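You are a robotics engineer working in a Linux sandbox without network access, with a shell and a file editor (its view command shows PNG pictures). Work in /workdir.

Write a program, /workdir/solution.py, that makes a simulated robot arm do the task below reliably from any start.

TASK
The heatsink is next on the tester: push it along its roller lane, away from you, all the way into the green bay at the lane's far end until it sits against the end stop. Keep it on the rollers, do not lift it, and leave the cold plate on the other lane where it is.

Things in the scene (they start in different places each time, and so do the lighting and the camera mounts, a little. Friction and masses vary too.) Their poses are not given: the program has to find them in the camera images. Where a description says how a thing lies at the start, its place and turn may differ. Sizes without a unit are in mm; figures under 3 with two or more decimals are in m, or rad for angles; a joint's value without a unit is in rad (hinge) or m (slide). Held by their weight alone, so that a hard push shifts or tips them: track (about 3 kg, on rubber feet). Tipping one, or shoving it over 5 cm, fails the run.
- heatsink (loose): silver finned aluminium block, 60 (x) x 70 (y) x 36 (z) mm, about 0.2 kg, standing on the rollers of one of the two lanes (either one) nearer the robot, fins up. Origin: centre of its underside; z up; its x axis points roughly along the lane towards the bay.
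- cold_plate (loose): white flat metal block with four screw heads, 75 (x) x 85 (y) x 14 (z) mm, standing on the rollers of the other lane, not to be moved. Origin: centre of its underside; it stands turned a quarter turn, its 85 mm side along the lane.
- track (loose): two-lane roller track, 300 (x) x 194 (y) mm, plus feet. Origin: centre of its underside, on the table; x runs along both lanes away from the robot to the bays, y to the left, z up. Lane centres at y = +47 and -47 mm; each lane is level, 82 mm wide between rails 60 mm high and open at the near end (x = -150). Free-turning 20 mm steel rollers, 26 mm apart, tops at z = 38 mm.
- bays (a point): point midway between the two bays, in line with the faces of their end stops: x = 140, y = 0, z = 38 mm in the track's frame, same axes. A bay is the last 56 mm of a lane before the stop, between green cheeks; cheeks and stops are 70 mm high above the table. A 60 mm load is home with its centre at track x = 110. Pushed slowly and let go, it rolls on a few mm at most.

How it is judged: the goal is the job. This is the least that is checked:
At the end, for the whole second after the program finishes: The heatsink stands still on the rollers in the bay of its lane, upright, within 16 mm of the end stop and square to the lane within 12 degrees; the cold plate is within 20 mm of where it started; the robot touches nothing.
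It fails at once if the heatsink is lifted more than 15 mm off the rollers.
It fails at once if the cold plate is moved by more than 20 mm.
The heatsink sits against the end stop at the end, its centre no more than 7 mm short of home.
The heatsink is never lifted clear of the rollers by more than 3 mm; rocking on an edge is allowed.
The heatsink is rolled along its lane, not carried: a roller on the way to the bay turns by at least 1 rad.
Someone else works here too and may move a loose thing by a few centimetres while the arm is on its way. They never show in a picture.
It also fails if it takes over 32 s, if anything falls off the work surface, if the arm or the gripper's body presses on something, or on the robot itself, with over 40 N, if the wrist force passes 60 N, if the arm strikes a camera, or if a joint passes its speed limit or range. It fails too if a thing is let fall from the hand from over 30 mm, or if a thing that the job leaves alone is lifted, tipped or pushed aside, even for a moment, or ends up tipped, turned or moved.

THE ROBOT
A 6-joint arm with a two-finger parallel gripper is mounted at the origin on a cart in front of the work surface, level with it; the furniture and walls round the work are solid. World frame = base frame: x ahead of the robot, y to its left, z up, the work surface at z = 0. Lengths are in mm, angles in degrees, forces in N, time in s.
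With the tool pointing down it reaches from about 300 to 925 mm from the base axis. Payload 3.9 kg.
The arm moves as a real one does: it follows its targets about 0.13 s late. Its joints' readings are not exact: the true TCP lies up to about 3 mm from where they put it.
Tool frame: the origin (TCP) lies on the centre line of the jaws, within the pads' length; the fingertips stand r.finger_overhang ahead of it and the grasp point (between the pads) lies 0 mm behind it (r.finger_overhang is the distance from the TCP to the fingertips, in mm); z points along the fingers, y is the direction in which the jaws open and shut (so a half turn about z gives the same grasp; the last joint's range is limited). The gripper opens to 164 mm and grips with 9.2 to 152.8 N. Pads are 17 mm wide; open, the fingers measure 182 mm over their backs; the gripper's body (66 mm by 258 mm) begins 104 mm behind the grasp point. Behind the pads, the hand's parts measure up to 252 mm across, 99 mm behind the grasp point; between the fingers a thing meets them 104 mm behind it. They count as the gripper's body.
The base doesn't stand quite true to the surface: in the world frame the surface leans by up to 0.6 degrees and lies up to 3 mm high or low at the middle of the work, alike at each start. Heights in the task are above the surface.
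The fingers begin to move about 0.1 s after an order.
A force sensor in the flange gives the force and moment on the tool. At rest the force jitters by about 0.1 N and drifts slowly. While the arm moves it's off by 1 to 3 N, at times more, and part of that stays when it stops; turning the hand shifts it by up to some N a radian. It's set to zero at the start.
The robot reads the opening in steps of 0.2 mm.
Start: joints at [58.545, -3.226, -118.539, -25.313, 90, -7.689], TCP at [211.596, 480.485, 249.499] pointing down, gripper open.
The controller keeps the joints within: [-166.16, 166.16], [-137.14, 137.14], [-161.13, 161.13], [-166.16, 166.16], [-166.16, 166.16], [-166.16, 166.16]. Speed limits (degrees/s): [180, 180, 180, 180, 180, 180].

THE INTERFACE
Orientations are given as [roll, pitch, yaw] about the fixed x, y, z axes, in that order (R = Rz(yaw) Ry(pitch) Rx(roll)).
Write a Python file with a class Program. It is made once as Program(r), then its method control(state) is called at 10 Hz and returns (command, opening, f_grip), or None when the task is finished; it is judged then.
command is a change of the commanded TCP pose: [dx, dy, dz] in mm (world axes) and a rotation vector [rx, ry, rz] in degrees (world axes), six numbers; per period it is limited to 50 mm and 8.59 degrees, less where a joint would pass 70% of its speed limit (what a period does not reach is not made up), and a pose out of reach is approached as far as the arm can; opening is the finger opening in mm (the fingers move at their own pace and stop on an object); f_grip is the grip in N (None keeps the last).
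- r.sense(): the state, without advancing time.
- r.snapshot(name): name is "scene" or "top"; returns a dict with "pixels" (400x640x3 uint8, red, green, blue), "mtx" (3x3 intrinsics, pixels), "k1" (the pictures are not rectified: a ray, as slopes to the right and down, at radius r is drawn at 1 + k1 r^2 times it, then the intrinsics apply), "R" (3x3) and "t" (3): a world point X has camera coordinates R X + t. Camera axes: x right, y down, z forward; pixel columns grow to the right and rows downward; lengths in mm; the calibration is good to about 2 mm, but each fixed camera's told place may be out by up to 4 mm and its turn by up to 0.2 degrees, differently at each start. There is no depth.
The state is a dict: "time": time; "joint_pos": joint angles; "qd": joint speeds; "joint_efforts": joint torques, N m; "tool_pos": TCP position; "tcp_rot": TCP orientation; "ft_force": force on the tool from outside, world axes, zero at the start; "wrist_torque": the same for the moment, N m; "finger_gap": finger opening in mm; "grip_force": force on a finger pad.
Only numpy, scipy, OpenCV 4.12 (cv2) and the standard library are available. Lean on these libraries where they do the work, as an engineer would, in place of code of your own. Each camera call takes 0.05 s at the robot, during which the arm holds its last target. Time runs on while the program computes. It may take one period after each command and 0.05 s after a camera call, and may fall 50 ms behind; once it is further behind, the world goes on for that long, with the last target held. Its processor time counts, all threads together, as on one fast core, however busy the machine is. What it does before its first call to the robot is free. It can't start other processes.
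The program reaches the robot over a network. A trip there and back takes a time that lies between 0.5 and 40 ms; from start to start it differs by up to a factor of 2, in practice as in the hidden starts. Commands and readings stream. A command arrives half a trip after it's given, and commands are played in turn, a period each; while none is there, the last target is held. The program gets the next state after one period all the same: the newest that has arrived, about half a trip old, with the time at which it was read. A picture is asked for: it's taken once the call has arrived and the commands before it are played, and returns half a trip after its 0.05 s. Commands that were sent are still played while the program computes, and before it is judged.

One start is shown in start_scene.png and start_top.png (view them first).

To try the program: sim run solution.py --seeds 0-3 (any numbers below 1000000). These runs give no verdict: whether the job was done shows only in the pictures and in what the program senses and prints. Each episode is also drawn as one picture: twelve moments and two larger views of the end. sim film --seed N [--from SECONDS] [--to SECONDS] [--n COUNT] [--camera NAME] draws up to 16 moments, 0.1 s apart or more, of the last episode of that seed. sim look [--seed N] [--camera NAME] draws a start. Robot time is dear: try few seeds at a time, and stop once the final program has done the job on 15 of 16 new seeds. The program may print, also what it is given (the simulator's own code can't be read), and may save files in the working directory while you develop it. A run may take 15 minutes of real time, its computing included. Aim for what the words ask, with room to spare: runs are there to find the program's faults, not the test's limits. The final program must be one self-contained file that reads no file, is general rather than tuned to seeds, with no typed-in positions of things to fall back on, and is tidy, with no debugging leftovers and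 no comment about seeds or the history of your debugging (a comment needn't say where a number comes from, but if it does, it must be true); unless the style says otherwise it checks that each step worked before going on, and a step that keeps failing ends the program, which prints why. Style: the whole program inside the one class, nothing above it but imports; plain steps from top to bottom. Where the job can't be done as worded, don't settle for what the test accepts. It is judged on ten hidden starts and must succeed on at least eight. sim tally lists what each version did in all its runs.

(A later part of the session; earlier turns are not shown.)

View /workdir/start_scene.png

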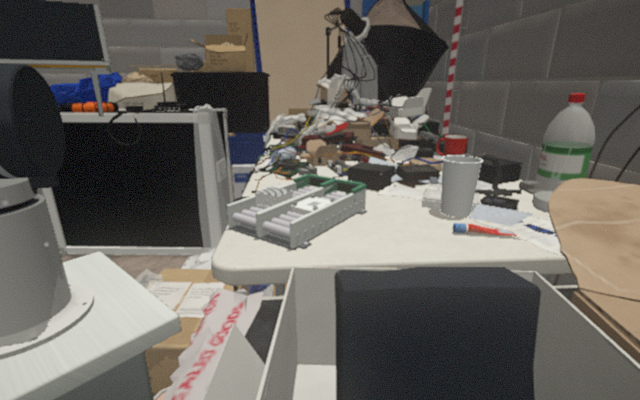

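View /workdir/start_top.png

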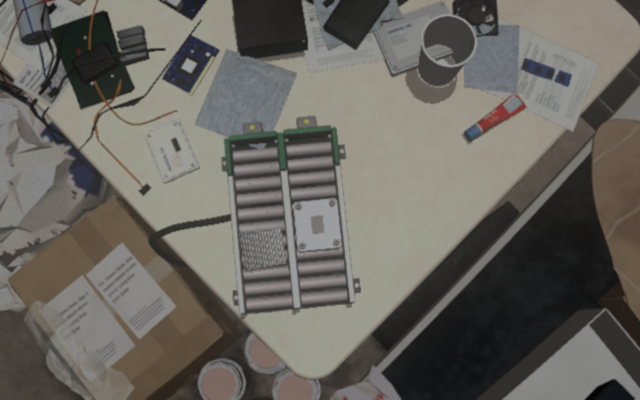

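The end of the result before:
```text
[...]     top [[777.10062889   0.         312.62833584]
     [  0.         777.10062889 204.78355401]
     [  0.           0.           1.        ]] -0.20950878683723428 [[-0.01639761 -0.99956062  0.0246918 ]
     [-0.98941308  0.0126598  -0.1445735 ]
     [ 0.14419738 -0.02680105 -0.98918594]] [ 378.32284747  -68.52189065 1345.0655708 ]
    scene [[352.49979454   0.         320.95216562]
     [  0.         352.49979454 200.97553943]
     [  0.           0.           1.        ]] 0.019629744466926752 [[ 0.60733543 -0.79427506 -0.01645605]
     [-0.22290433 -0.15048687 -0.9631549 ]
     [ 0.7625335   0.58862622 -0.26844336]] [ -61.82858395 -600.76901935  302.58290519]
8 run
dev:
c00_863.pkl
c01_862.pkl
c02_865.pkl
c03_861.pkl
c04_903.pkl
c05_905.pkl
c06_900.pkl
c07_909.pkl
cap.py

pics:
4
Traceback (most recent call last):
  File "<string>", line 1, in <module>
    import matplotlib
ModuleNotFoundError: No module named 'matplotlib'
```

```bash
cd /workdir/dev; cat > v.py <<'E'
import pickle,glob,cv2,numpy as np
T=[];S=[]
for f in sorted(glob.glob('c0*.pkl')):
    d=pickle.load(open(f,'rb'))
    T.append(cv2.resize(d['top']['pixels'][70:370,170:430,::-1],None,fx=1.9,fy=1.9,interpolation=cv2.INTER_CUBIC))
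    S.append(cv2.resize(d['scene']['pixels'][150:280,190:420,::-1],None,fx=3,fy=3,interpolation=cv2.INTER_CUBIC))
cv2.imwrite('T.png',np.vstack([np.hstack(T[:4]),np.hstack(T[4:8])]))
cv2.imwrite('S.png',np.vstack([np.hstack(S[i:i+2]) for i in range(0,8,2)]))
E
python3 v.py
```

View /workdir/dev/T.png

View /workdir/dev/S.png

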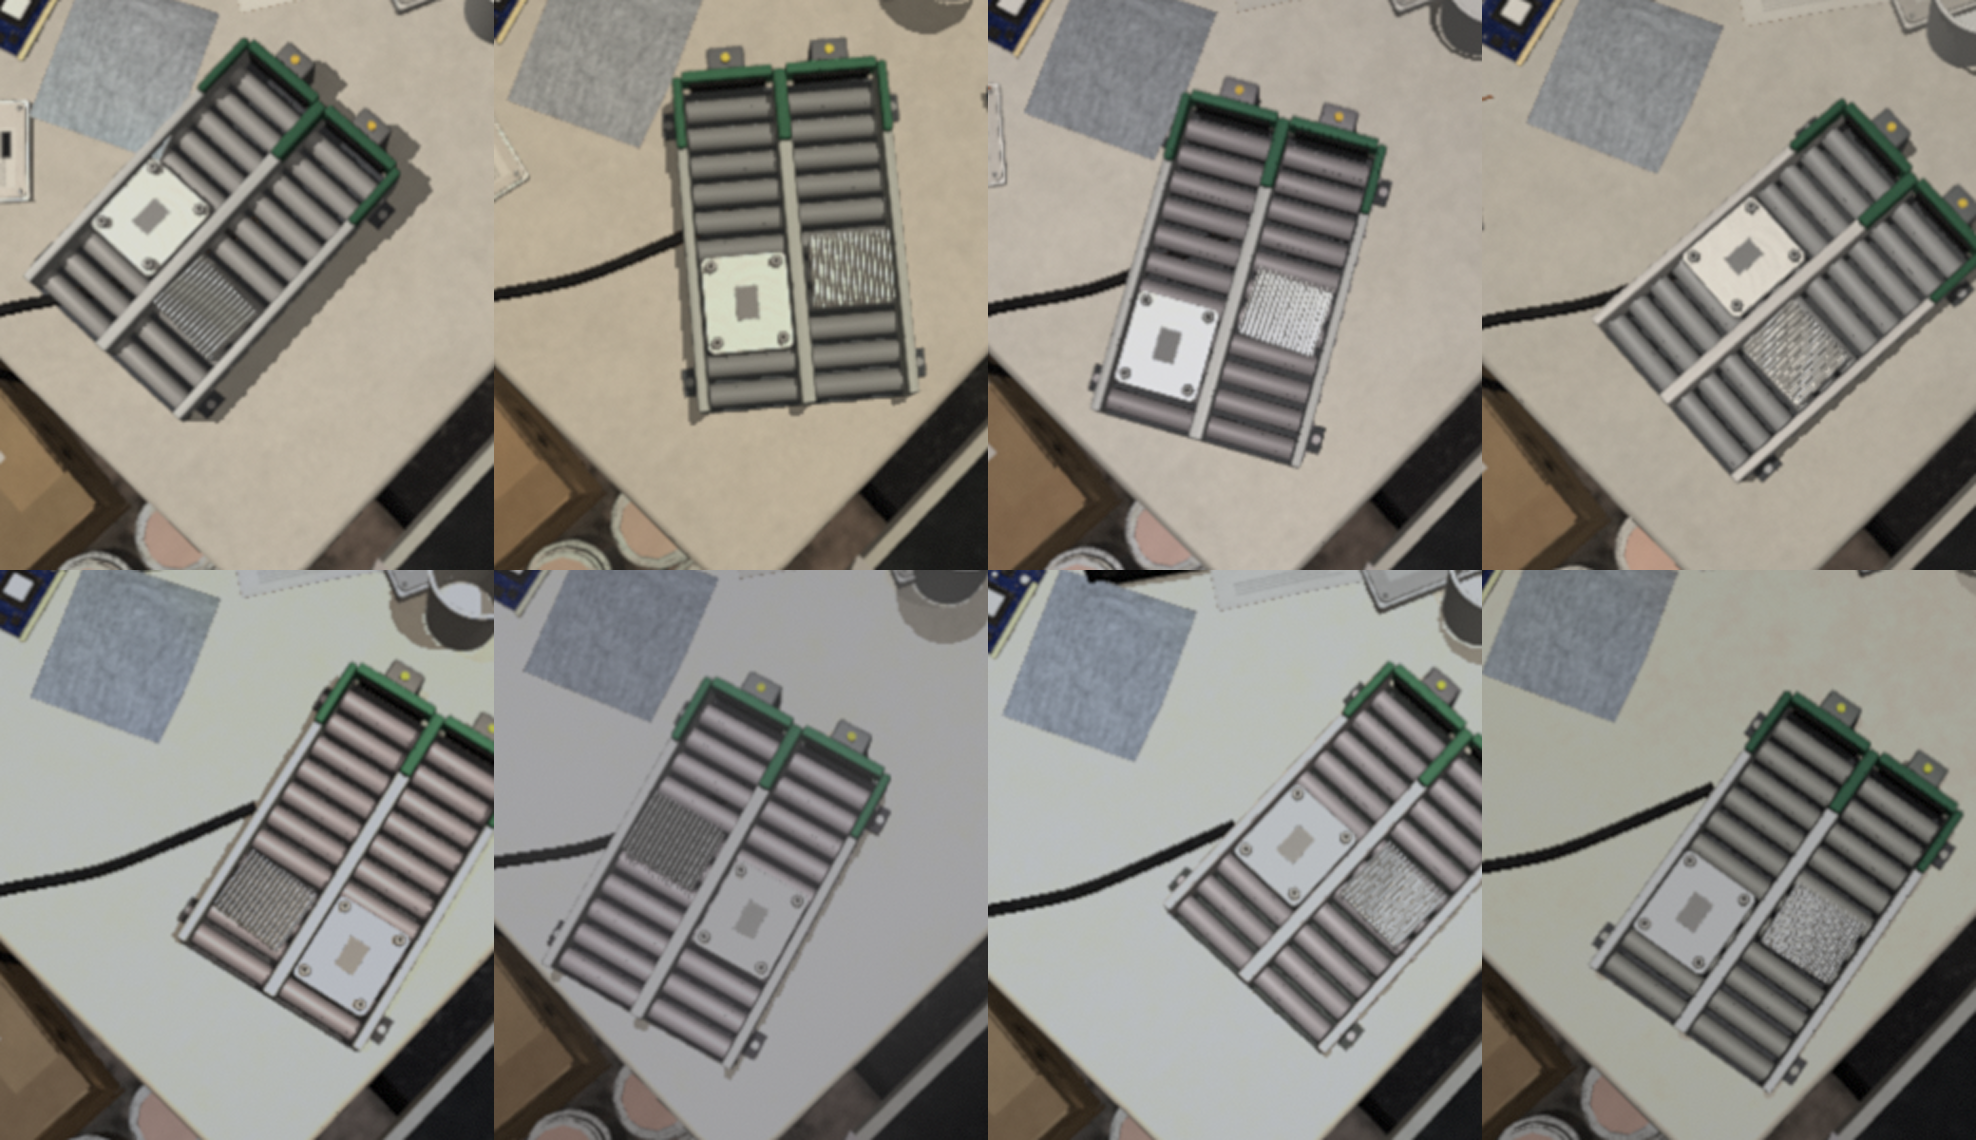

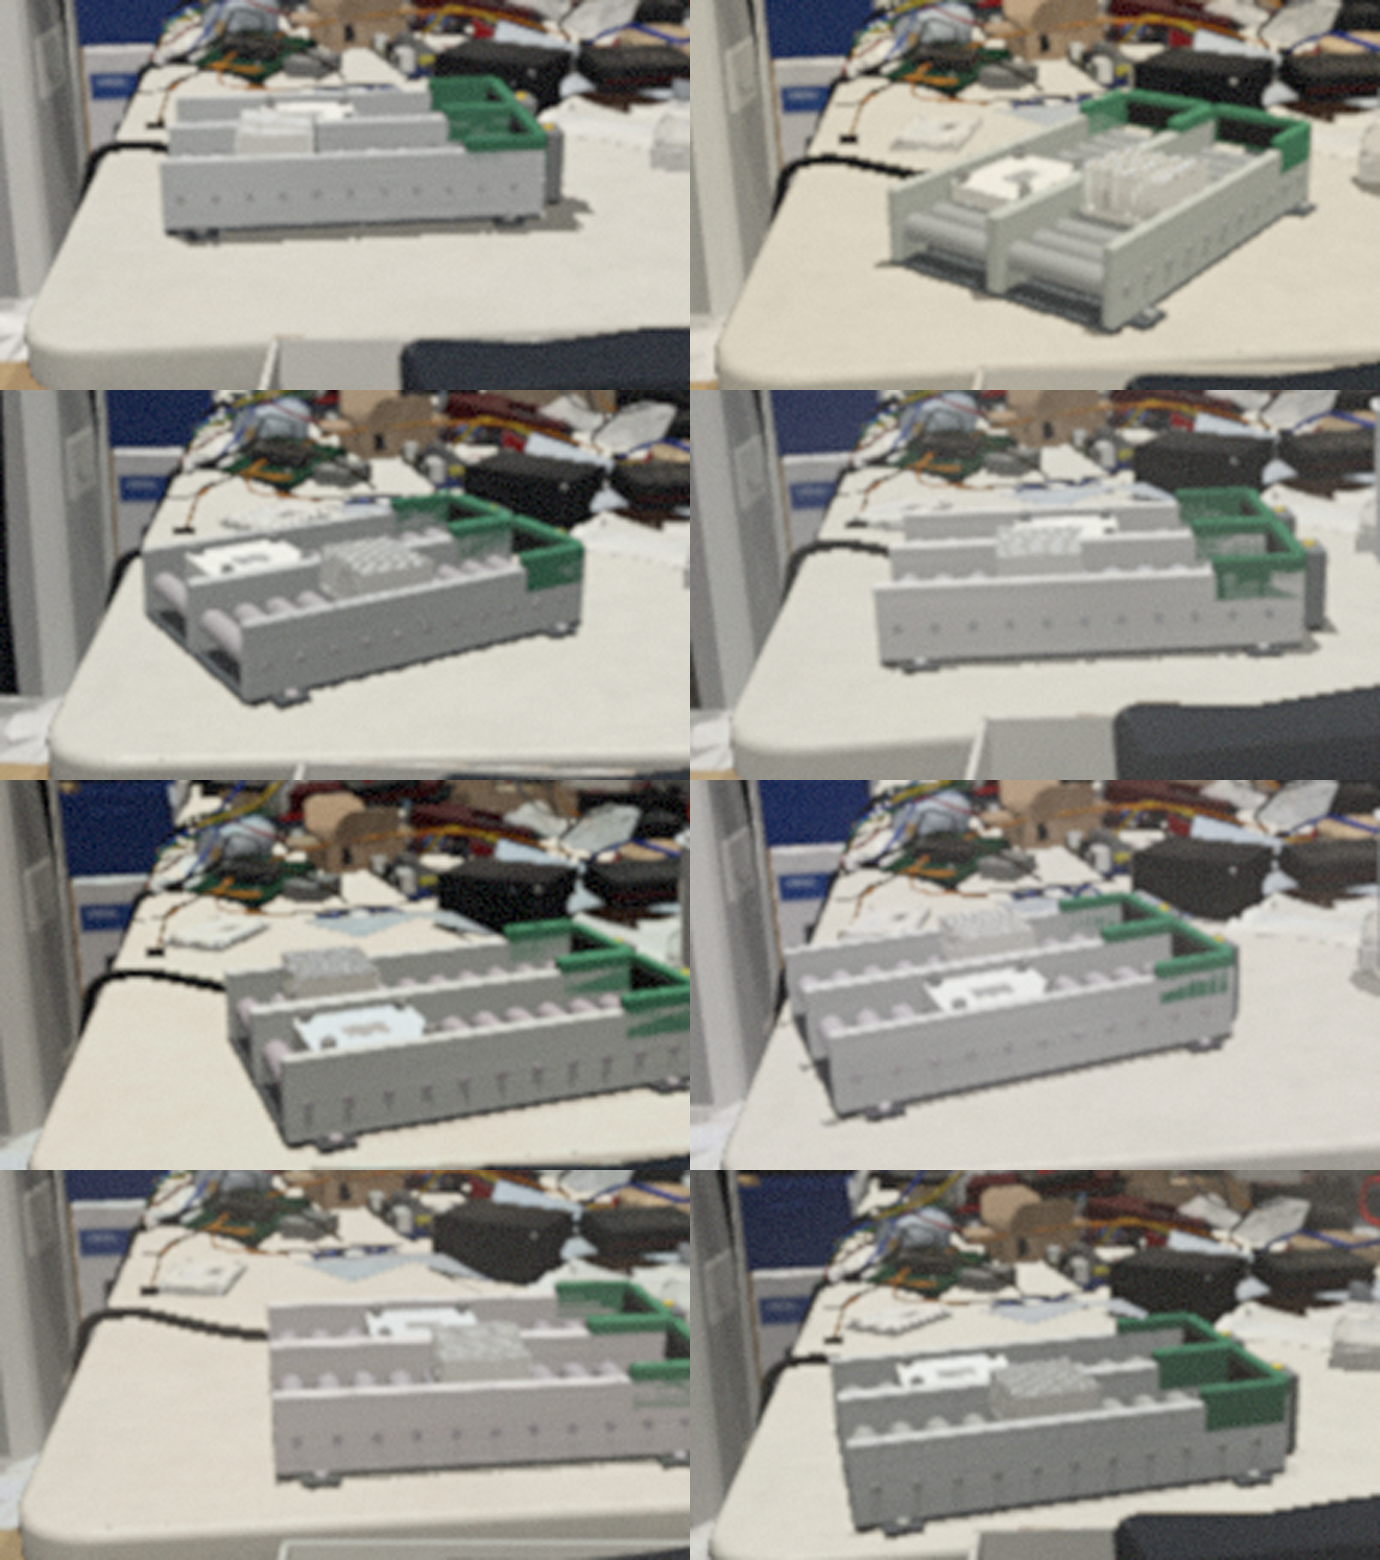

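```bash
cd /workdir/dev; cat > o.py <<'E'
import pickle,glob,cv2,numpy as np
from scipy import optimize,ndimage
def proj(c,P):
    q=P@np.array(c['R']).T+c['t']; s=q[...,:2]/q[...,2:]
    s=s*(1+c['k1']*(s**2).sum(-1,keepdims=True)); K=np.array(c['mtx'])
    return (s*[K[0,0],K[1,1]]+K[:2,2]).astype(np.float32)
def ortho(c,img,pose,xs,ys,z):
    X,Y=np.meshgrid(xs,ys); a=pose[2]
    P=np.stack([pose[0]+X*np.cos(a)-Y*np.sin(a),pose[1]+X*np.sin(a)+Y*np.cos(a),X*0+z],-1)
    return cv2.remap(img,proj(c,P),None,cv2.INTER_LINEAR)
def green(c):
    p=c['pixels'].astype(np.float32); return (p[...,1]-np.maximum(p[...,0],p[...,2]))/(p[...,1]+20)
def E(x,y):
    return ((x>140)&(x<150)&(abs(y)<97))|((x>84)&(x<150)&((abs(y)<6)|((abs(y)>88)&(abs(y)<97))))
if __name__=='__main__':
  out=[];G=[];o60=[]
  for f in sorted(glob.glob('c0*.pkl')):
    c=pickle.load(open(f,'rb'))['top']; g=green(c)
    xs=np.arange(300,950,3.);ys=np.arange(-500,400,3.)
    o=np.clip(ortho(c,g,(0,0,0),xs,ys,70),0,.25)
    best=(-1,)
    u,v=np.meshgrid(np.arange(-40,41)*3.,np.arange(-40,41)*3.)
    for a in np.radians(np.arange(-80,80,3)):
        t=E(u*np.cos(a)+v*np.sin(a)+120,-u*np.sin(a)+v*np.cos(a)).astype(np.float32)
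        m=cv2.matchTemplate(o,t,cv2.TM_CCOEFF_NORMED); _,s,_,l=cv2.minMaxLoc(m)
        if s>best[0]: best=(s,xs[l[0]+40]-120*np.cos(a),ys[l[1]+40]-120*np.sin(a),a)
    X,Y=np.meshgrid(np.arange(70,165,1.)+.5,np.arange(-110,110,1.)+.5); t=cv2.GaussianBlur(E(X,Y).astype(np.float32),(0,0),1.5)
    r=optimize.minimize(lambda p:-np.corrcoef(ortho(c,g,(p[0],p[1],p[2]/100),X[0],Y[:,0],70).ravel(),t.ravel())[0,1],[best[1],best[2],best[3]*100],method='Powell')
    p=r.x*[1,1,.01]; print(best[0],r.fun,p[:2],np.degrees(p[2]))
    out.append(ortho(c,c['pixels'],p,np.arange(-170,180,.5),np.arange(120,-120,-.5),60)[...,::-1])
    G.append(ortho(c,g,p,np.arange(-170,180,.5),np.arange(120,-120,-.5),70))
  G=np.mean(G,0)
  out.append(cv2.cvtColor(np.clip(G*600,0,255).astype(np.uint8),cv2.COLOR_GRAY2BGR))
  cv2.imwrite('O.png',np.vstack([np.hstack(out[i:i+3]) for i in (0,3,6)]))
  np.set_printoptions(precision=2,suppress=True,linewidth=200)
  print('y',np.c_[np.arange(120,-120,-.5),G[:,520:600].mean(1)][::4].T)
  print('x',np.c_[np.arange(-170,180,.5),G[100:200].mean(0),G[234:246].mean(0)][480:670:4].T)
E
python3 o.py
```

View /workdir/dev/O.png

```text
0.901706337928772 -0.9391036733724357 [602.85085723 -30.7487323 ] -43.73399626237435
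0.9013281464576721 -0.9263324474796673 [ 578.51293203 -113.12427684] 3.9931655618094104
0.8932892680168152 -0.9307155519074519 [553.21852856 -63.38593676] -16.205150276295875
0.8801916241645813 -0.9268970394963852 [ 560.96104063 -103.31428697] -47.78749794123599
0.851696252822876 -0.9063792285931253 [ 554.75603135 -160.56728249] -32.91397286725111
0.8714064359664917 -0.9482471627884861 [528.38244155 -49.6962566 ] -27.771444591158772
0.8863515257835388 -0.9256765217124253 [ 567.27215723 -178.23196791] -44.347153323373206
0.8783358335494995 -0.9458015278006162 [ 511.73819278 -124.98531735] -36.08428164104313
y [[ 120.    118.    116.    114.    112.    110.    108.    106.    104.    102.    100.     98.     96.     94.     92.     90.     88.     86.     84.     82.     80.     78.     76.     74.
    72.     70.     68.     66.     64.     62.     60.     58.     56.     54.     52.     50.     48.     46.     44.     42.     40.     38.     36.     34.     32.     30.     28.     26.
    24.     22.     20.     18.     16.     14.     12.     10.      8.      6.      4.      2.      0.     -2.     -4.     -6.     -8.    -10.    -12.    -14.    -16.    -18.    -20.    -22.
   -24.    -26.    -28.    -30.    -32.    -34.    -36.    -38.    -40.    -42.    -44.    -46.    -48.    -50.    -52.    -54.    -56.    -58.    -60.    -62.    -64.    -66.    -68.    -70.
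   -72.    -74.    -76.    -78.    -80.    -82.    -84.    -86.    -88.    -90.    -92.    -94.    -96.    -98.   -100.   -102.   -104.   -106.   -108.   -110.   -112.   -114.   -116.   -118.  ]
 [  -0.01   -0.01   -0.01   -0.01   -0.01   -0.01   -0.02   -0.01   -0.01   -0.02   -0.02    0.02    0.13    0.2     0.2     0.19    0.16    0.07   -0.01   -0.02   -0.03   -0.03   -0.02   -0.02
    -0.03   -0.03   -0.03   -0.02   -0.03   -0.02   -0.02   -0.03   -0.02   -0.03   -0.02   -0.03   -0.03   -0.02   -0.03   -0.03   -0.03   -0.03   -0.03   -0.03   -0.03   -0.03   -0.03   -0.03
    -0.03   -0.03   -0.03   -0.03   -0.03   -0.03   -0.03   -0.03   -0.      0.12    0.19    0.2     0.2     0.2     0.19    0.12    0.01   -0.02   -0.02   -0.02   -0.02   -0.02   -0.02   -0.02
    -0.02   -0.02   -0.02   -0.03   -0.03   -0.02   -0.03   -0.03   -0.03   -0.03   -0.03   -0.03   -0.03   -0.03   -0.03   -0.03   -0.03   -0.03   -0.03   -0.03   -0.03   -0.03   -0.03   -0.03
    -0.03   -0.03   -0.03   -0.03   -0.03   -0.03   -0.02    0.03    0.15    0.2     0.2     0.19    0.11    0.01   -0.02   -0.02   -0.02   -0.02   -0.02   -0.02   -0.02   -0.02   -0.02   -0.02]]
x [[ 70.    72.    74.    76.    78.    80.    82.    84.    86.    88.    90.    92.    94.    96.    98.   100.   102.   104.   106.   108.   110.   112.   114.   116.   118.   120.   122.   124.
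  126.   128.   130.   132.   134.   136.   138.   140.   142.   144.   146.   148.   150.   152.   154.   156.   158.   160.   162.   164.  ]
 [ -0.03  -0.03  -0.01  -0.01  -0.02  -0.03  -0.03  -0.03  -0.03  -0.03  -0.03  -0.03  -0.03  -0.03  -0.02  -0.01  -0.01  -0.02  -0.03  -0.03  -0.03  -0.03  -0.03  -0.03  -0.03  -0.03  -0.03  -0.02
   -0.01  -0.01  -0.01  -0.01  -0.02  -0.02  -0.     0.11   0.19   0.2    0.2    0.2    0.17   0.06  -0.01  -0.02  -0.02  -0.03  -0.03  -0.02]
 [ -0.02  -0.02  -0.02  -0.02  -0.02   0.     0.11   0.2    0.2    0.2    0.2    0.2    0.2    0.2    0.2    0.2    0.2    0.2    0.2    0.2    0.2    0.2    0.2    0.2    0.2    0.2    0.2    0.2
    0.2    0.2    0.2    0.2    0.2    0.2    0.2    0.2    0.2    0.19   0.13   0.01  -0.02  -0.02  -0.02  -0.02  -0.02  -0.02  -0.02  -0.02]]
```

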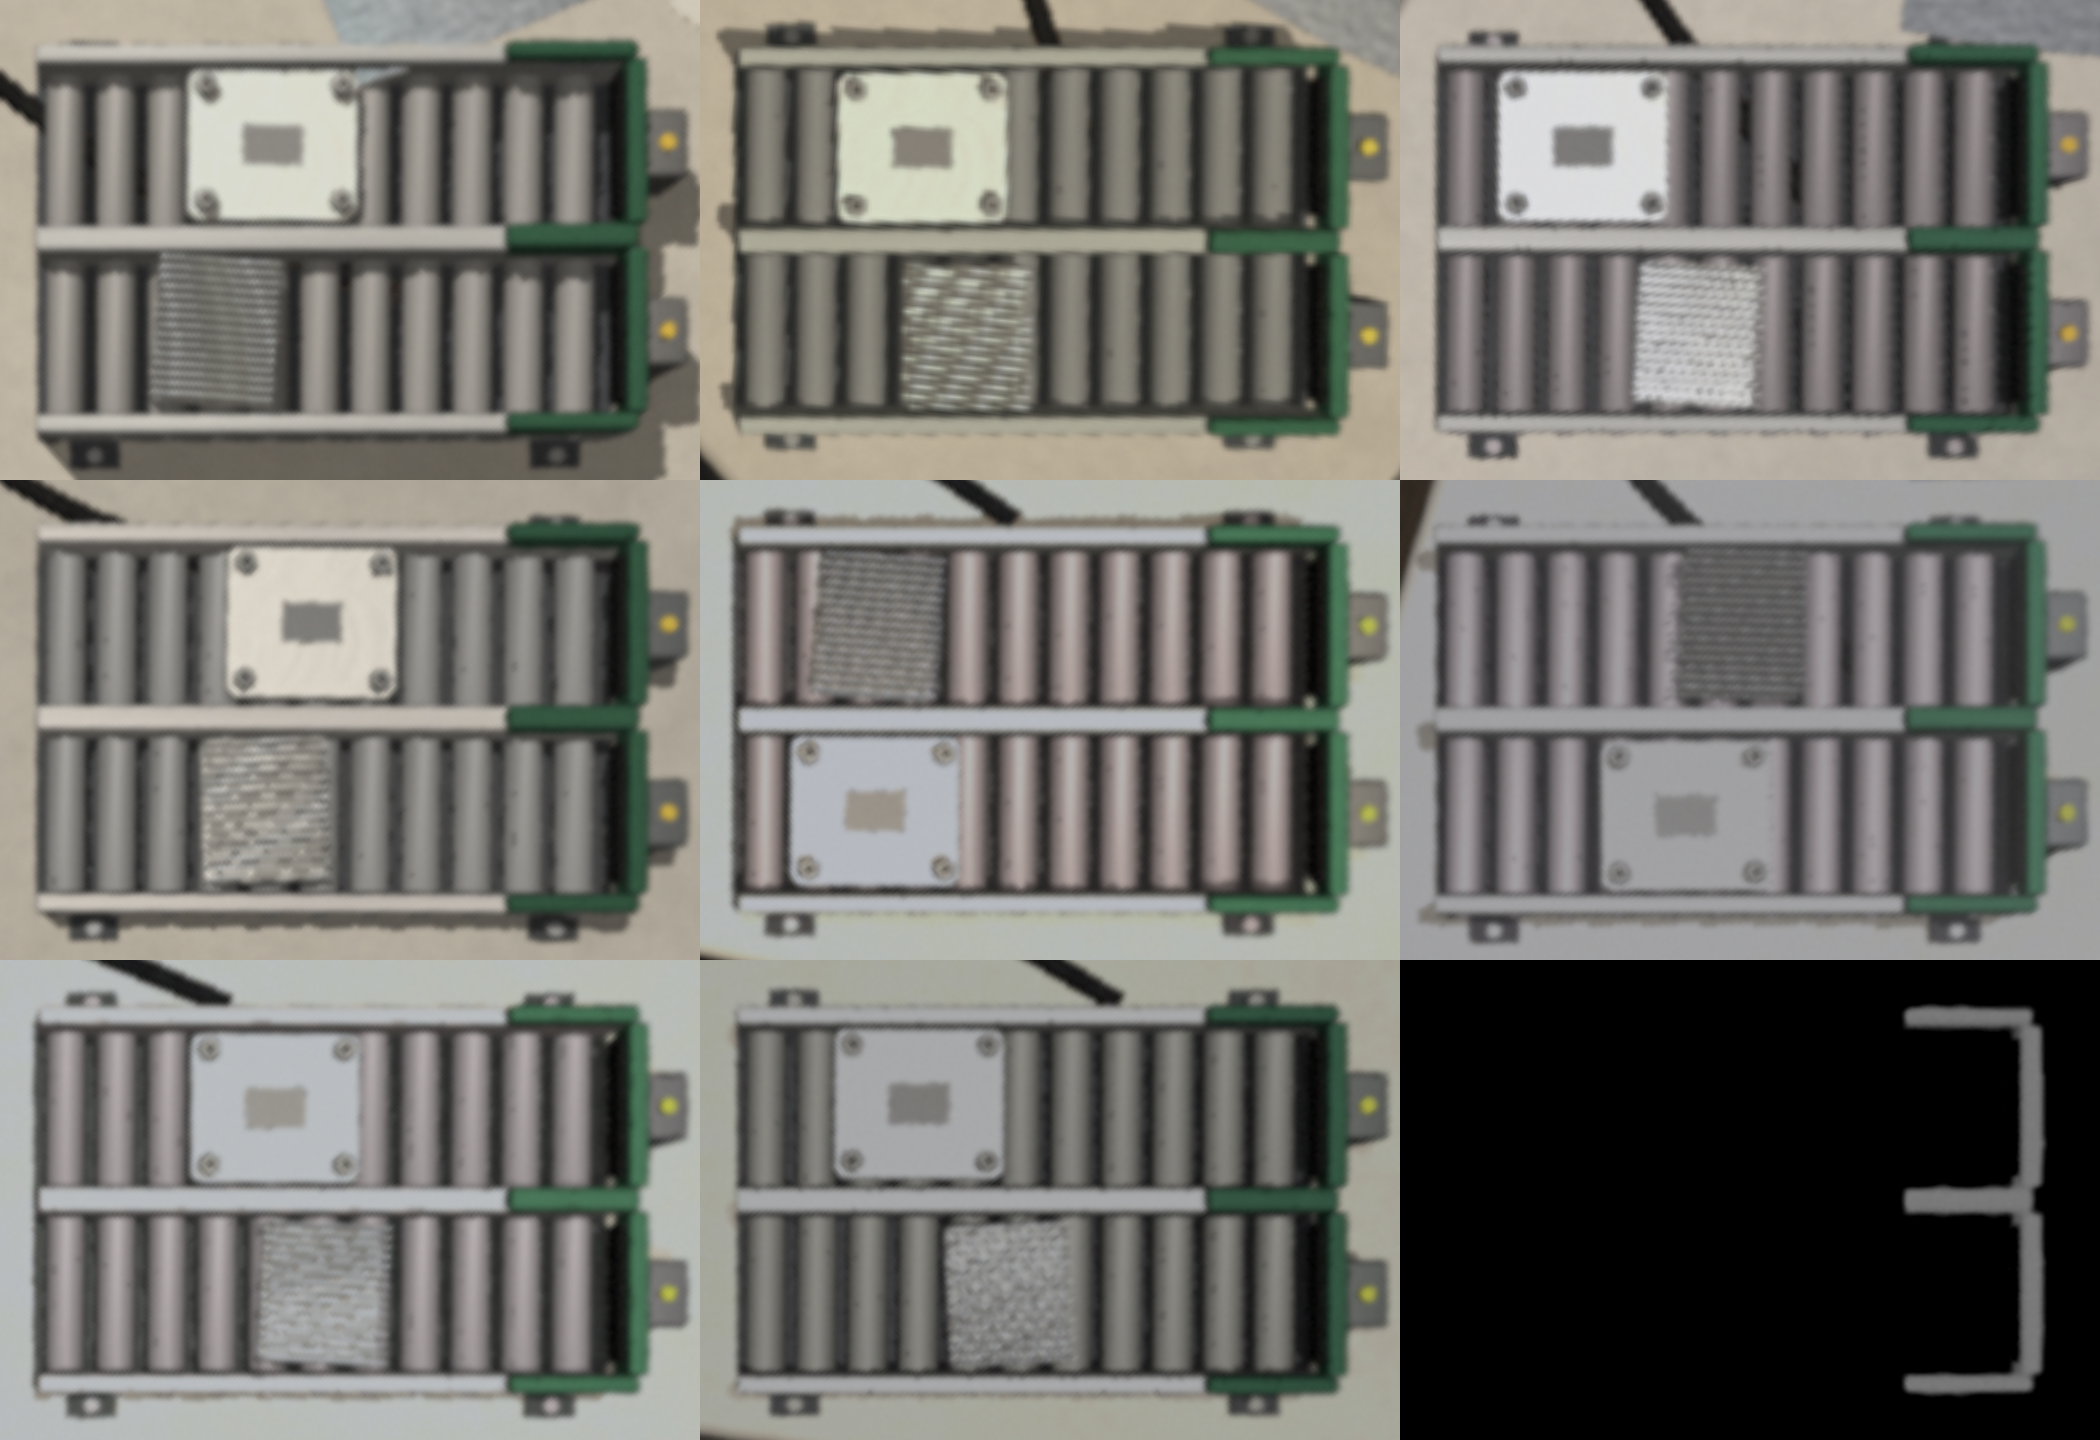

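```bash
cd /workdir; cat > solution.py <<'E'
import cv2
import numpy as np
from scipy import ndimage, optimize
from scipy.spatial.transform import Rotation


class Program:
    """Pushes the heatsink along its roller lane until it sits against the end stop.

    The hand points down and enters the lane through its open end, with the
    fingers a little apart so that they keep the heatsink square. The top camera
    finds the track and the loads; the wrist force finds the stop.
    A track pose is (x, y, yaw) in the world. Units: mm, rad, N, s.
    """

    PERIOD = 0.1
    ATTEMPTS = 3

    # The track and its loads, in the track's frame.
    LANES = (47.0, -47.0)
    NEAR_END, HOME = -150.0, 110.0
    ROLLER_TOP, PLATE_TOP, BAY_TOP, SINK_TOP = 38.0, 52.0, 70.0, 74.0
    SINK_HALF = 30.0

    # The hand.
    PAD_HALF = 8.5
    OPENING, GRIP = 22.0, 40.0
    TIP_CLEARANCE = 12.0    # fingertips above the rollers while pushing
    HOVER_Z = 125.0

    # The push.
    PUSH_SPEED, CREEP_SPEED = 50.0, 5.0
    STOP_DOUBT = 13.0       # the stop is felt for this far before and past its expected place
    SEAT_FORCE, BUMP_FORCE = 4.0, 10.0
    HOME_TOLERANCE = 4.0

    class StepFailed(Exception):
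        """A step did not do what it should; the message says why."""

    def __init__(self, r):
        self.r = r
        self.push_z = self.ROLLER_TOP + self.TIP_CLEARANCE + r.finger_overhang
        self.state = None
        self.track = None
        self.steps = self.job()

    def control(self, state):
        self.state = state
        command = next(self.steps, None)
        return None if command is None else (command, self.OPENING, self.GRIP)

    # ------------------------------------------------------------------ the job

    def job(self):
        for attempt in range(1, self.ATTEMPTS + 1):
            try:
                lane, sink_x = yield from self.line_up()
                yield from self.push(lane, sink_x)
                yield from self.seat(lane)
                yield from self.withdraw(lane)
                self.check_home()
                return
            except self.StepFailed as why:
                print(f"Attempt {attempt} failed at {self.state['time']:.1f} s: {why}")
                yield from self.rise()
        print("Giving up: the heatsink is not confirmed at the end stop.")

    def line_up(self):
        """Bring the fingers down to the mouth of the heatsink's lane.

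        Things may be moved meanwhile, so each leg is followed by a new look.
        """
        if self.track is not None:
            yield from self.move(self.on_track(self.NEAR_END - 20, 0, self.HOVER_Z), 300)
        lane, sink_x = self.look()
        for _ in range(5):
            entry_x = min(self.NEAR_END, sink_x - self.SINK_HALF) - self.PAD_HALF - 14
            entry = self.on_track(entry_x, lane, self.push_z)
            offset = entry - self.state["tool_pos"]
            if np.linalg.norm(offset) < 4:
                return lane, sink_x
            if np.linalg.norm(offset[:2]) > 8:
                yield from self.rise()
                yield from self.move(np.append(entry[:2], self.HOVER_Z), 350)
            else:
                yield from self.move(entry, 90, guarded=True)
            lane, sink_x = self.look()
        raise self.StepFailed("could not line up with the lane")

    def push(self, lane, sink_x):
        """Roll the heatsink to just short of the stop."""
        behind = self.SINK_HALF + self.PAD_HALF
        end_x = self.HOME - behind - self.STOP_DOUBT
        meet_x = min(sink_x - behind - 12, end_x)
        yield from self.move(self.on_track(meet_x, lane, self.push_z), 90, guarded=True)
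        yield from self.move(self.on_track(end_x, lane, self.push_z), self.PUSH_SPEED, guarded=True)

    def seat(self, lane):
        """Creep on until the stop pushes back through the heatsink."""
        ahead = np.array([np.cos(self.track[2]), np.sin(self.track[2]), 0.0])
        step = self.CREEP_SPEED * self.PERIOD
        rest = self.state["ft_force"]
        for _ in range(round(2 * self.STOP_DOUBT / step)):
            yield np.append(step * ahead, np.zeros(3))
            print("DBG", self.state['time'], self.in_track(self.state['tool_pos']).round(1), ((rest - self.state["ft_force"]) @ ahead).round(1))
            if (rest - self.state["ft_force"]) @ ahead > self.SEAT_FORCE:
                break
        else:
            raise self.StepFailed("the end stop was not felt")
        # Let go slowly, so that the heatsink does not spring back.
        for _ in range(7):
            yield np.append(-step * ahead, np.zeros(3))
            print("DBG back", self.state['time'], self.in_track(self.state['tool_pos']).round(1), ((rest - self.state["ft_force"]) @ ahead).round(1))

    def withdraw(self, lane):
        """Leave the lane and clear the camera's view of the bays."""
        x = self.in_track(self.state["tool_pos"])[0]
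        yield from self.move(self.on_track(x - 15, lane, self.push_z), 80)
        yield from self.rise()
        yield from self.move(self.on_track(self.NEAR_END - 20, lane, self.HOVER_Z), 300)

    def check_home(self):
        short = self.HOME - self.look()[1]
        if short > self.HOME_TOLERANCE:
            raise self.StepFailed(f"the heatsink is {short:.1f} mm short of home")
        print(f"Done: the heatsink is at the end stop, seen {abs(short):.1f} mm from home.")

    # ------------------------------------------------------------------- motion

    def move(self, goal, speed, guarded=False):
        """Go straight to goal, turn the hand to the lanes and wait for the arm to arrive.

        A guarded move backs off and fails if the hand meets anything firm.
        """
        shift = goal - self.state["tool_pos"]
        hand = Rotation.from_euler("xyz", self.state["tcp_rot"], degrees=True)
        wanted = Rotation.from_euler("xyz", [np.pi, 0, self.track[2]])
        turn = (wanted * hand.inv()).as_rotvec(degrees=True)
        duration = max(np.linalg.norm(shift) / speed, np.linalg.norm(turn) / 60)
        periods = max(1, int(np.ceil(duration / self.PERIOD)))
        ramp = 2 if speed < 100 else 4
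        shares = np.convolve(np.full(periods, 1 / periods), np.full(ramp, 1 / ramp))
        rest = self.state["ft_force"]
        for i, share in enumerate(np.append(shares, np.zeros(8))):
            yield share * np.append(shift, turn)
            force = np.linalg.norm(self.state["ft_force"] - rest)
            if guarded: self.fm = max(getattr(self,'fm',0), force) #DBG
            if guarded and force > self.BUMP_FORCE:
                yield np.append(-shift / np.linalg.norm(shift) * (5 + 0.2 * speed), np.zeros(3))
                for _ in range(4):
                    yield np.zeros(6)
                raise self.StepFailed(f"the hand met something with {force:.0f} N")
            if i >= len(shares) and np.linalg.norm(goal - self.state["tool_pos"]) < 1:
                print("DBG move", self.state['time'], self.in_track(self.state['tool_pos']).round(1), getattr(self,'fm',0)); self.fm=0
                return
        if guarded:
            raise self.StepFailed("the hand did not reach its goal")

    def rise(self):
        """Lift the hand clear of the track, if it is not already."""
        position = self.state["tool_pos"]
        if position[2] < self.HOVER_Z - 5:
            yield from self.move(np.append(position[:2], self.HOVER_Z), 200)

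    def on_track(self, x, y, z, pose=None):
        """World point(s) for track coordinates."""
        x0, y0, yaw = self.track if pose is None else pose
        c, s = np.cos(yaw), np.sin(yaw)
        return np.stack(np.broadcast_arrays(x0 + c * x - s * y, y0 + s * x + c * y, z), axis=-1)

    def in_track(self, point):
        """Track coordinates of a world point."""
        x0, y0, yaw = self.track
        return Rotation.from_euler("z", -yaw).apply(point - np.array([x0, y0, 0]))

    # ------------------------------------------------------------------- vision

    def look(self):
        """Update the track's pose; return the heatsink's lane and its place along it."""
        shot = self.r.snapshot("top")
        import pickle; pickle.dump({'top':shot}, open('/workdir/dev/L_%.2f_%05.1f.pkl'%(shot['t'][0],self.state['time']),'wb')) #DBG
        pixels = shot["pixels"].astype(np.float32)
        self.track = self.find_track(shot, pixels)
        res = self.find_heatsink(shot, pixels.mean(axis=2))
        print("DBG look", self.state['time'], self.track[:2].round(1), np.degrees(self.track[2]).round(2), res, self.dbg)
        return res

    def plan_view(self, shot, image, pose, xs, ys, z):
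        """Resample image on a level grid (rows ys, columns xs) in the frame given by pose."""
        points = self.on_track(xs[None, :], ys[:, None], z, pose)
        rays = points @ np.transpose(shot["R"]) + shot["t"]
        slopes = rays[..., :2] / rays[..., 2:]
        slopes *= 1 + shot["k1"] * (slopes ** 2).sum(axis=-1, keepdims=True)
        mtx = np.asarray(shot["mtx"])
        where = slopes @ mtx[:2, :2].T + mtx[:2, 2]
        return cv2.remap(image, where.astype(np.float32), None, cv2.INTER_LINEAR)

    @staticmethod
    def bay_shape(x, y):
        """The green tops of the cheeks and stops, an E seen from above."""
        y = np.abs(y)
        stops = (x > 140) & (x < 150) & (y > 6) & (y < 88)
        cheeks = (x > 84) & (x < 146) & ((y < 6) | ((y > 88) & (y < 97)))
        return (stops | cheeks).astype(np.float32)

    def find_track(self, shot, pixels):
        """Fit the shape of the bays to the green in the picture."""
        red, green, blue = cv2.split(pixels)
        greenness = np.clip((green - np.maximum(red, blue)) / (green + 20), 0, 0.2)

        # Search all the table within reach, for every heading away from the robot.
        cell, bay_x = 5.0, 117.0
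        xs, ys = np.arange(250, 1050, cell), np.arange(-550, 550, cell)
        table = self.plan_view(shot, ndimage.gaussian_filter(greenness, 1.5), (0, 0, 0), xs, ys, self.BAY_TOP)
        fine = np.arange(-112, 113, dtype=float)
        shape = ndimage.gaussian_filter(self.bay_shape(bay_x + fine[None, :], fine[:, None]), 3)
        matches = []
        for degrees in range(-88, 89, 4):
            turned = cv2.warpAffine(shape, cv2.getRotationMatrix2D((112, 112), -degrees, 1), shape.shape)
            template = turned[2::5, 2::5]
            scores = cv2.matchTemplate(table, template - template.mean(), cv2.TM_CCORR)
            _, score, _, (col, row) = cv2.minMaxLoc(scores)
            half = len(template) // 2
            matches.append((score, xs[col + half], ys[row + half], np.radians(degrees)))
        _, x, y, yaw = max(matches)

        # Refine, turning about the middle of the bays; the third unknown is 100 * yaw.
        xs, ys = np.arange(70.5, 165), np.arange(-110.5, 111)
        model = ndimage.gaussian_filter(self.bay_shape(xs[None, :], ys[:, None]), 1.5)[::2, ::2]

        def pose(p):
            heading = p[2] / 100
            return np.array([p[0] - bay_x * np.cos(heading), p[1] - bay_x * np.sin(heading), heading])

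        def mismatch(p):
            view = self.plan_view(shot, greenness, pose(p), xs[::2], ys[::2], self.BAY_TOP)
            return -cv2.matchTemplate(view, model, cv2.TM_CCOEFF_NORMED).item()

        start = np.array([x, y, 100 * yaw])
        fit = optimize.minimize(mismatch, start, method="Nelder-Mead", options={
            "initial_simplex": np.vstack([start, start + 2 * np.eye(3)]), "xatol": 0.05, "fatol": 1e-3})
        self.dbg=[round(-fit.fun,2)] #DBG
        if -fit.fun < 0.65:
            raise self.StepFailed("the green bays are not in view")
        return pose(fit.x)

    def find_heatsink(self, shot, grey):
        """Only the fins show fine detail across a lane: rollers and cold plate are smooth."""
        xs, across = np.arange(-170.0, 146), np.arange(-27.0, 28)
        found = []
        for lane in self.LANES:
            view = np.log(20 + self.plan_view(shot, grey, self.track, xs, lane + across, self.SINK_TOP))
            detail = np.abs(view - ndimage.gaussian_filter1d(view, 2.5, axis=0))
            profile = np.median(ndimage.uniform_filter1d(detail, 3, axis=1), axis=0)
            self.prof = getattr(self,'prof',[])+[profile] #DBG
            strength = ndimage.percentile_filter(profile, 30, size=61, mode="constant")
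            found.append((strength.max(), lane, profile))
        found.sort(key=lambda lane: lane[0])
        self.dbg+=[round(float(f[0]),4) for f in found] #DBG
        strength, lane, profile = found[1]
        if strength < 1.5 * found[0][0]:
            raise self.StepFailed("the heatsink is not in view")
        fins = np.minimum(profile, strength)
        centre = xs[np.argmax(ndimage.uniform_filter1d(fins, 61, mode="constant"))]
        return lane, centre
E
cat > dev/t.py <<'E'
import sys,glob,pickle,time,cv2,numpy as np
sys.path.insert(0,'/workdir')
src=''.join(l for l in open('/workdir/solution.py') if 'pickle' not in l); ns={}; exec(src,ns)
cv2.setNumThreads(1)
class R:
    finger_overhang=11
    def snapshot(s,n): return s.d[n]
out=[]
for f in sorted(glob.glob(sys.argv[1])):
    r=R(); r.d=pickle.load(open(f,'rb')); p=ns['Program'](r); p.state={'time':0}
    t=time.process_time()
    try: lane,x=p.look()
    except p.StepFailed as e: print(f,e,p.dbg); lane,x=0,0
    print('  ',f,round(time.process_time()-t,3))
    if p.track is None: continue
    c=r.d['top']; im=p.plan_view(c,c['pixels'],p.track,np.arange(-170,180,.666),np.arange(110,-110,-.666),74)[...,::-1].copy()
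    cv2.rectangle(im,(int((x-30+170)*1.5),int((110-lane-35)*1.5)),(int((x+30+170)*1.5),int((110-lane+35)*1.5)),(0,0,255),1)
    for pr,l in zip(getattr(p,'prof',[]),p.LANES):
        cv2.polylines(im,[np.c_[np.arange(len(pr))*1.5,(110-l+45)*1.5-pr*1200].astype(np.int32)],False,(0,255,255))
    out.append(im)
while len(out)%4: out.append(out[0]*0)
cv2.imwrite('/workdir/dev/O.png',np.vstack([np.hstack(out[i:i+4]) for i in range(0,len(out),4)]))
E
python3 dev/t.py 'dev/c0*.pkl'
```

View /workdir/dev/O.png

```text
DBG look 0 [602.8 -31.2] -43.51 (-47.0, np.float64(-63.0)) [np.float64(0.97), 0.002, 0.04]
   dev/c00_863.pkl 0.083
DBG look 0 [ 578.8 -113.1] 3.96 (-47.0, np.float64(-40.0)) [np.float64(0.96), 0.0024, 0.0527]
   dev/c01_862.pkl 0.072
DBG look 0 [553.5 -63.5] -16.24 (-47.0, np.float64(-24.0)) [np.float64(0.97), 0.0026, 0.0233]
   dev/c02_865.pkl 0.077
DBG look 0 [ 561.2 -103.4] -47.86 (-47.0, np.float64(-38.0)) [np.float64(0.96), 0.0025, 0.0269]
   dev/c03_861.pkl 0.077
DBG look 0 [ 554.9 -160.5] -32.94 (47.0, np.float64(-82.0)) [np.float64(0.95), 0.0024, 0.0376]
   dev/c04_903.pkl 0.082
DBG look 0 [528.5 -49.8] -27.72 (47.0, np.float64(0.0)) [np.float64(0.98), 0.0021, 0.0335]
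   dev/c05_905.pkl 0.07
DBG look 0 [ 567.4 -178.4] -44.35 (-47.0, np.float64(-11.0)) [np.float64(0.96), 0.0024, 0.0169]
   dev/c06_900.pkl 0.07
DBG look 0 [ 511.9 -125.1] -36.07 (-47.0, np.float64(-20.0)) [np.float64(0.97), 0.0028, 0.0188]
   dev/c07_909.pkl 0.076
```

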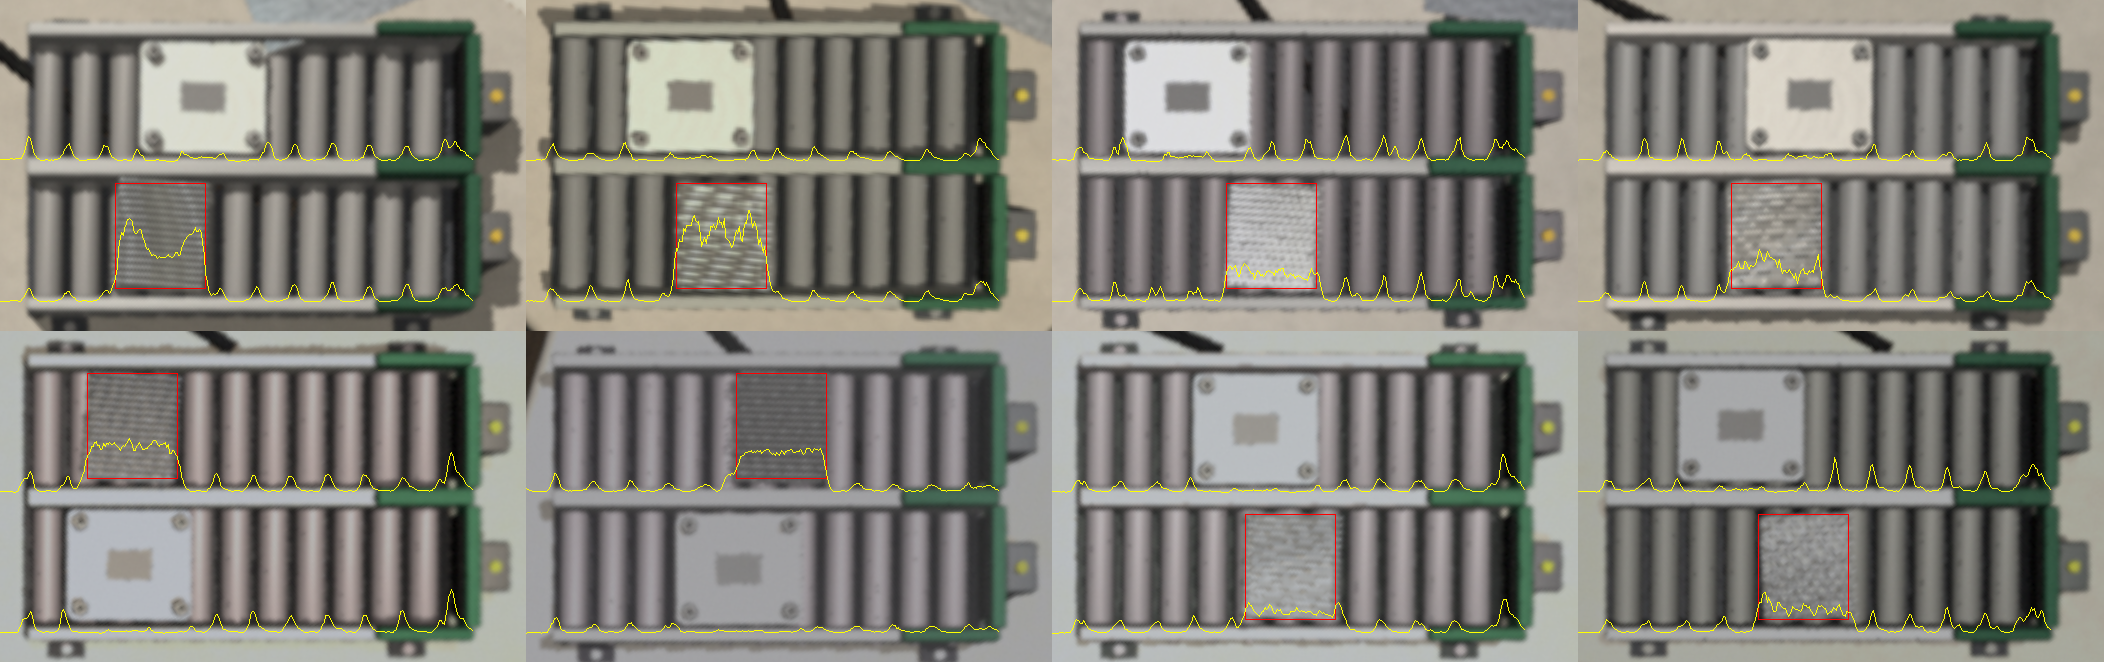

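```bash
cd /workdir; sim run solution.py --seeds 0-1; ls pics
```

```text
seed 0: stopped at 32.01 s: out of time (32.01 s)
  peaks (forces smoothed over 0.04 s; joint_speed as a share of its limit): {'wrist_N': 18.63, 'joint_speed': 0.22}
  printed:
    DBG look 0.0 [ 561.2 -103.4] -47.86 (-47.0, np.float64(-38.0)) [np.float64(0.96), 0.0025, 0.0269]
    DBG move 2.6583 [-173.   -46.8  125.2] 0
    DBG look 2.6583 [ 561.2 -103.5] -47.84 (-47.0, np.float64(-38.0)) [np.float64(0.96), 0.0025, 0.0271]
    DBG move 3.8167 [-171.8  -46.8   61.5] 1.4885283439769732
    DBG look 3.8167 [ 561.2 -103.4] -47.84 (-47.0, np.float64(-38.0)) [np.float64(0.96), 0.0027, 0.0274]
    DBG move 5.1833 [-89.1 -47.3  60.4] 1.4197672489244486
    DBG move 8.3833 [ 57.7 -46.9  61. ] 1.4911454083885203
    DBG 8.4833 [ 58.7 -47.   61. ] 0.1
    DBG 8.5833 [ 59.2 -46.9  61. ] 0.6
    DBG 8.6833 [ 59.7 -46.9  61. ] 0.4
    DBG 8.7833 [ 60.2 -47.   61. ] 0.3
    DBG 8.8833 [ 60.7 -46.9  61. ] 0.5
    DBG 8.9833 [ 61.2 -46.9  61. ] 0.3
    DBG 9.0833 [ 61.7 -46.9  61. ] 0.6
    DBG 9.1833 [ 62.2 -46.9  61. ] 0.4
    DBG 9.2833 [ 62.7 -46.9  61. ] 0.3
    DBG 9.3833 [ 63.2 -47.   61. ] 0.3
    DBG 9.4833 [ 63.7 -47.   61. ] 0.0
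    DBG 9.5833 [ 64.3 -46.9  61. ] 0.2
    DBG 9.6833 [ 64.7 -47.   61. ] -0.1
    DBG 9.7833 [ 65.2 -47.   61. ] -0.1
    DBG 9.8833 [ 65.8 -47.   61. ] -0.2
    DBG 9.9833 [ 66.2 -46.9  61. ] 0.0
    DBG 10.0833 [ 66.7 -47.   61. ] 0.4
    DBG 10.1833 [ 67.2 -46.9  61. ] 0.1
    DBG 10.2833 [ 67.8 -46.9  61. ] -0.1
    DBG 10.3833 [ 68.2 -46.8  61. ] 1.1
    DBG 10.4833 [ 68.6 -46.8  61. ] 1.2
    DBG 10.5833 [ 68.9 -46.7  60.9] 5.6
    DBG back 10.6833 [ 69.  -46.6  60.8] 8.9
    DBG back 10.7833 [ 69.  -46.6  60.8] 8.6
    DBG back 10.8833 [ 68.9 -46.5  60.8] 8.8
    DBG back 10.9833 [ 68.9 -46.6  60.8] 5.2
    DBG back 11.0833 [ 68.7 -46.9  60.8] -0.3
    DBG back 11.1833 [ 68.1 -47.2  60.7] -0.0
    DBG back 11.2833 [ 67.5 -47.4  60.8] -0.2
    DBG move 11.6833 [ 53.1 -46.6  61.2] 0
    DBG move 14.5833 [-169.4  -46.9  125.3] 0
    DBG look 14.5833 [ 561.4 -103.5] -47.73 (-47.0, np.float64(103.0)) [np.float64(0.97), 0.0028, 0.0253]
    Attempt 1 failed at 14.6 s: the heatsink is 7.0 mm short of home
    DBG move 15.4417 [-170.6   -0.3  124.7] 0
    DBG look 15.4417 [ 561.4 -103.5] -47.73 (-47.0, np.float64(103.0)) [np.float64(0.97), 0.0042, 0.0257]
    DBG move 16.3083 [-172.3  -46.5  125.2] 0
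    DBG look 16.3083 [ 561.4 -103.5] -47.73 (-47.0, np.float64(103.0)) [np.float64(0.97), 0.0023, 0.0255]
    DBG move 17.4667 [-172.7  -47.4   61.3] 1.2738121116495265
    DBG look 17.4667 [ 561.4 -103.5] -47.74 (-47.0, np.float64(103.0)) [np.float64(0.97), 0.0027, 0.0257]
    DBG move 20.425 [ 52.2 -47.   60.6] 2.602075186216914
    DBG move 20.825 [ 58.2 -46.9  61. ] 1.091226979344341
    DBG 20.925 [ 58.9 -47.   61. ] 0.7
    DBG 21.025 [ 59.3 -46.9  61. ] 0.8
    DBG 21.125 [ 59.8 -47.   61. ] 0.5
    DBG 21.225 [ 60.3 -46.9  61. ] 0.0
    DBG 21.325 [ 60.8 -47.   61. ] 0.5
    DBG 21.425 [ 61.3 -47.   61. ] 0.6
    DBG 21.525 [ 61.7 -47.   61. ] 1.0
    DBG 21.625 [ 62.3 -46.9  61. ] 0.5
    DBG 21.725 [ 62.8 -46.9  61. ] 0.4
    DBG 21.825 [ 63.3 -47.   61. ] 0.3
    DBG 21.925 [ 63.8 -47.   61. ] 0.6
    DBG 22.025 [ 64.3 -46.9  61. ] 0.5
    DBG 22.125 [ 64.8 -46.9  61.1] 0.5
    DBG 22.225 [ 65.3 -47.   61. ] 0.6
    DBG 22.325 [ 65.8 -46.9  61. ] 0.5
    DBG 22.425 [ 66.3 -47.   61. ] 0.4
    DBG 22.525 [ 66.8 -47.   61. ] 0.5
    DBG 22.625 [ 67.3 -46.9  61. ] 0.2
    DBG 22.725 [ 67.8 -46.9  61. ] 0.2
    DBG 22.825 [ 68.3 -46.9  61. ] 0.9
    DBG 22.925 [ 68.7 -46.9  61. ] 3.4
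    DBG 23.025 [ 68.7 -46.9  60.8] 10.4
    DBG back 23.125 [ 68.7 -46.8  60.7] 13.9
    DBG back 23.225 [ 68.8 -46.8  60.8] 14.1
    DBG back 23.325 [ 68.8 -46.8  60.8] 13.9
    DBG back 23.425 [ 68.7 -46.9  60.8] 10.0
    DBG back 23.525 [ 68.6 -46.9  60.8] 1.3
    DBG back 23.625 [ 68.2 -47.1  60.7] -0.3
    DBG back 23.725 [ 67.6 -47.3  60.7] -0.2
    DBG move 24.125 [ 53.2 -46.6  61.3] 0
    DBG move 27.025 [-169.5  -46.9  125.3] 0
    DBG look 27.025 [ 561.3 -103.6] -47.73 (-47.0, np.float64(103.0)) [np.float64(0.97), 0.0026, 0.0255]
    Attempt 2 failed at 27.0 s: the heatsink is 7.0 mm short of home
    DBG move 27.8833 [-170.7   -0.2  124.7] 0
    DBG look 27.8833 [ 561.3 -103.6] -47.75 (-47.0, np.float64(103.0)) [np.float64(0.97), 0.0049, 0.0253]
    DBG move 28.6417 [-172.2  -46.2  125.2] 0
    DBG look 28.6417 [ 561.3 -103.6] -47.73 (-47.0, np.float64(103.0)) [np.float64(0.97), 0.0025, 0.0262]
    DBG move 29.8083 [-172.8  -47.8   61.3] 1.5248083344640082
    DBG look 29.8083 [ 561.3 -103.5] -47.77 (-47.0, np.float64(104.0)) [np.float64(0.97), 0.0026, 0.0257]
seed 1: ran (16.92 s)
  peaks (forces smoothed over 0.04 s; joint_speed as a share of its limit): {'wrist_N': 11.24, 'joint_speed': 0.32}
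  printed:
    DBG look 0.0 [ 578.8 -113.1] 3.96 (-47.0, np.float64(-40.0)) [np.float64(0.96), 0.0024, 0.0527]
    DBG move 2.65 [-172.7  -46.4  125.3] 0
    DBG look 2.65 [ 578.8 -113.1] 3.96 (-47.0, np.float64(-40.0)) [np.float64(0.96), 0.0024, 0.0528]
    DBG move 3.8083 [-172.   -47.6   61.4] 1.4839762411045023
    DBG look 3.8083 [ 578.8 -113.1] 3.98 (-47.0, np.float64(-40.0)) [np.float64(0.96), 0.0022, 0.0537]
    DBG move 5.1583 [-91.1 -46.8  60.5] 1.392446005708969
    DBG move 8.3583 [ 57.8 -47.   61. ] 1.4738613851267086
    DBG 8.4583 [ 58.7 -47.   61. ] 0.9
    DBG 8.5583 [ 59.2 -47.   61. ] 0.9
    DBG 8.6583 [ 59.8 -47.   61. ] 0.9
    DBG 8.7583 [ 60.2 -47.1  61. ] 0.7
    DBG 8.8583 [ 60.7 -47.   61. ] 1.0
    DBG 8.9583 [ 61.2 -47.   61. ] 1.1
    DBG 9.0583 [ 61.8 -47.   61. ] 0.7
    DBG 9.1583 [ 62.3 -47.   61. ] 0.5
    DBG 9.2583 [ 62.8 -47.   61. ] 0.6
    DBG 9.3583 [ 63.2 -47.   60.9] 0.7
    DBG 9.4583 [ 63.8 -47.1  61. ] 0.5
    DBG 9.5583 [ 64.2 -47.   61. ] 0.3
    DBG 9.6583 [ 64.7 -47.   61. ] 0.8
    DBG 9.7583 [ 65.3 -47.1  61. ] 0.7
    DBG 9.8583 [ 65.7 -47.1  61. ] 0.9
    DBG 9.9583 [ 66.3 -47.   61. ] 1.0
    DBG 10.0583 [ 66.8 -47.   61. ] 0.7
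    DBG 10.1583 [ 67.3 -47.   61.1] 0.5
    DBG 10.2583 [ 67.8 -47.   61. ] 0.3
    DBG 10.3583 [ 68.3 -47.1  61. ] 0.4
    DBG 10.4583 [ 68.8 -47.1  61. ] 0.4
    DBG 10.5583 [ 69.2 -47.1  61. ] 0.3
    DBG 10.6583 [ 69.8 -47.   61. ] 0.3
    DBG 10.7583 [ 70.3 -47.   61. ] 0.5
    DBG 10.8583 [ 70.8 -47.1  61. ] -0.0
    DBG 10.9583 [ 71.3 -47.   61. ] -0.0
    DBG 11.0583 [ 71.8 -47.1  61. ] 0.2
    DBG 11.1583 [ 72.3 -47.   61. ] 0.1
    DBG 11.2583 [ 72.8 -47.   61. ] 0.2
    DBG 11.3583 [ 73.3 -47.1  61. ] 0.1
    DBG 11.4583 [ 73.7 -47.1  61. ] 1.4
    DBG 11.5583 [ 74.  -47.3  60.9] 5.1
    DBG back 11.6583 [ 74.  -47.4  60.8] 8.9
    DBG back 11.7583 [ 74.  -47.4  60.9] 8.8
    DBG back 11.8583 [ 74.  -47.4  60.8] 8.3
    DBG back 11.9583 [ 73.9 -47.3  60.8] 2.6
    DBG back 12.0583 [ 73.5 -46.9  60.6] -0.0
    DBG back 12.1583 [ 72.9 -46.6  60.6] -0.3
    DBG back 12.2583 [ 72.3 -46.5  60.8] -0.1
    DBG move 12.6583 [ 57.9 -47.5  61.2] 0
    DBG move 15.5583 [-169.6  -47.   125.2] 0
    DBG look 15.5583 [ 578.9 -113.3] 4.15 (-47.0, np.float64(109.0)) [np.float64(0.95), 0.0019, 0.058]
    Done: the heatsink is at the end stop, seen 1.0 mm from home.
seed 0 drawn, picture: /workdir/pics/film_10_0.png
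seed 1 drawn, picture: /workdir/pics/film_10_1.png
2 run
film_10_0.png
film_10_1.png
```

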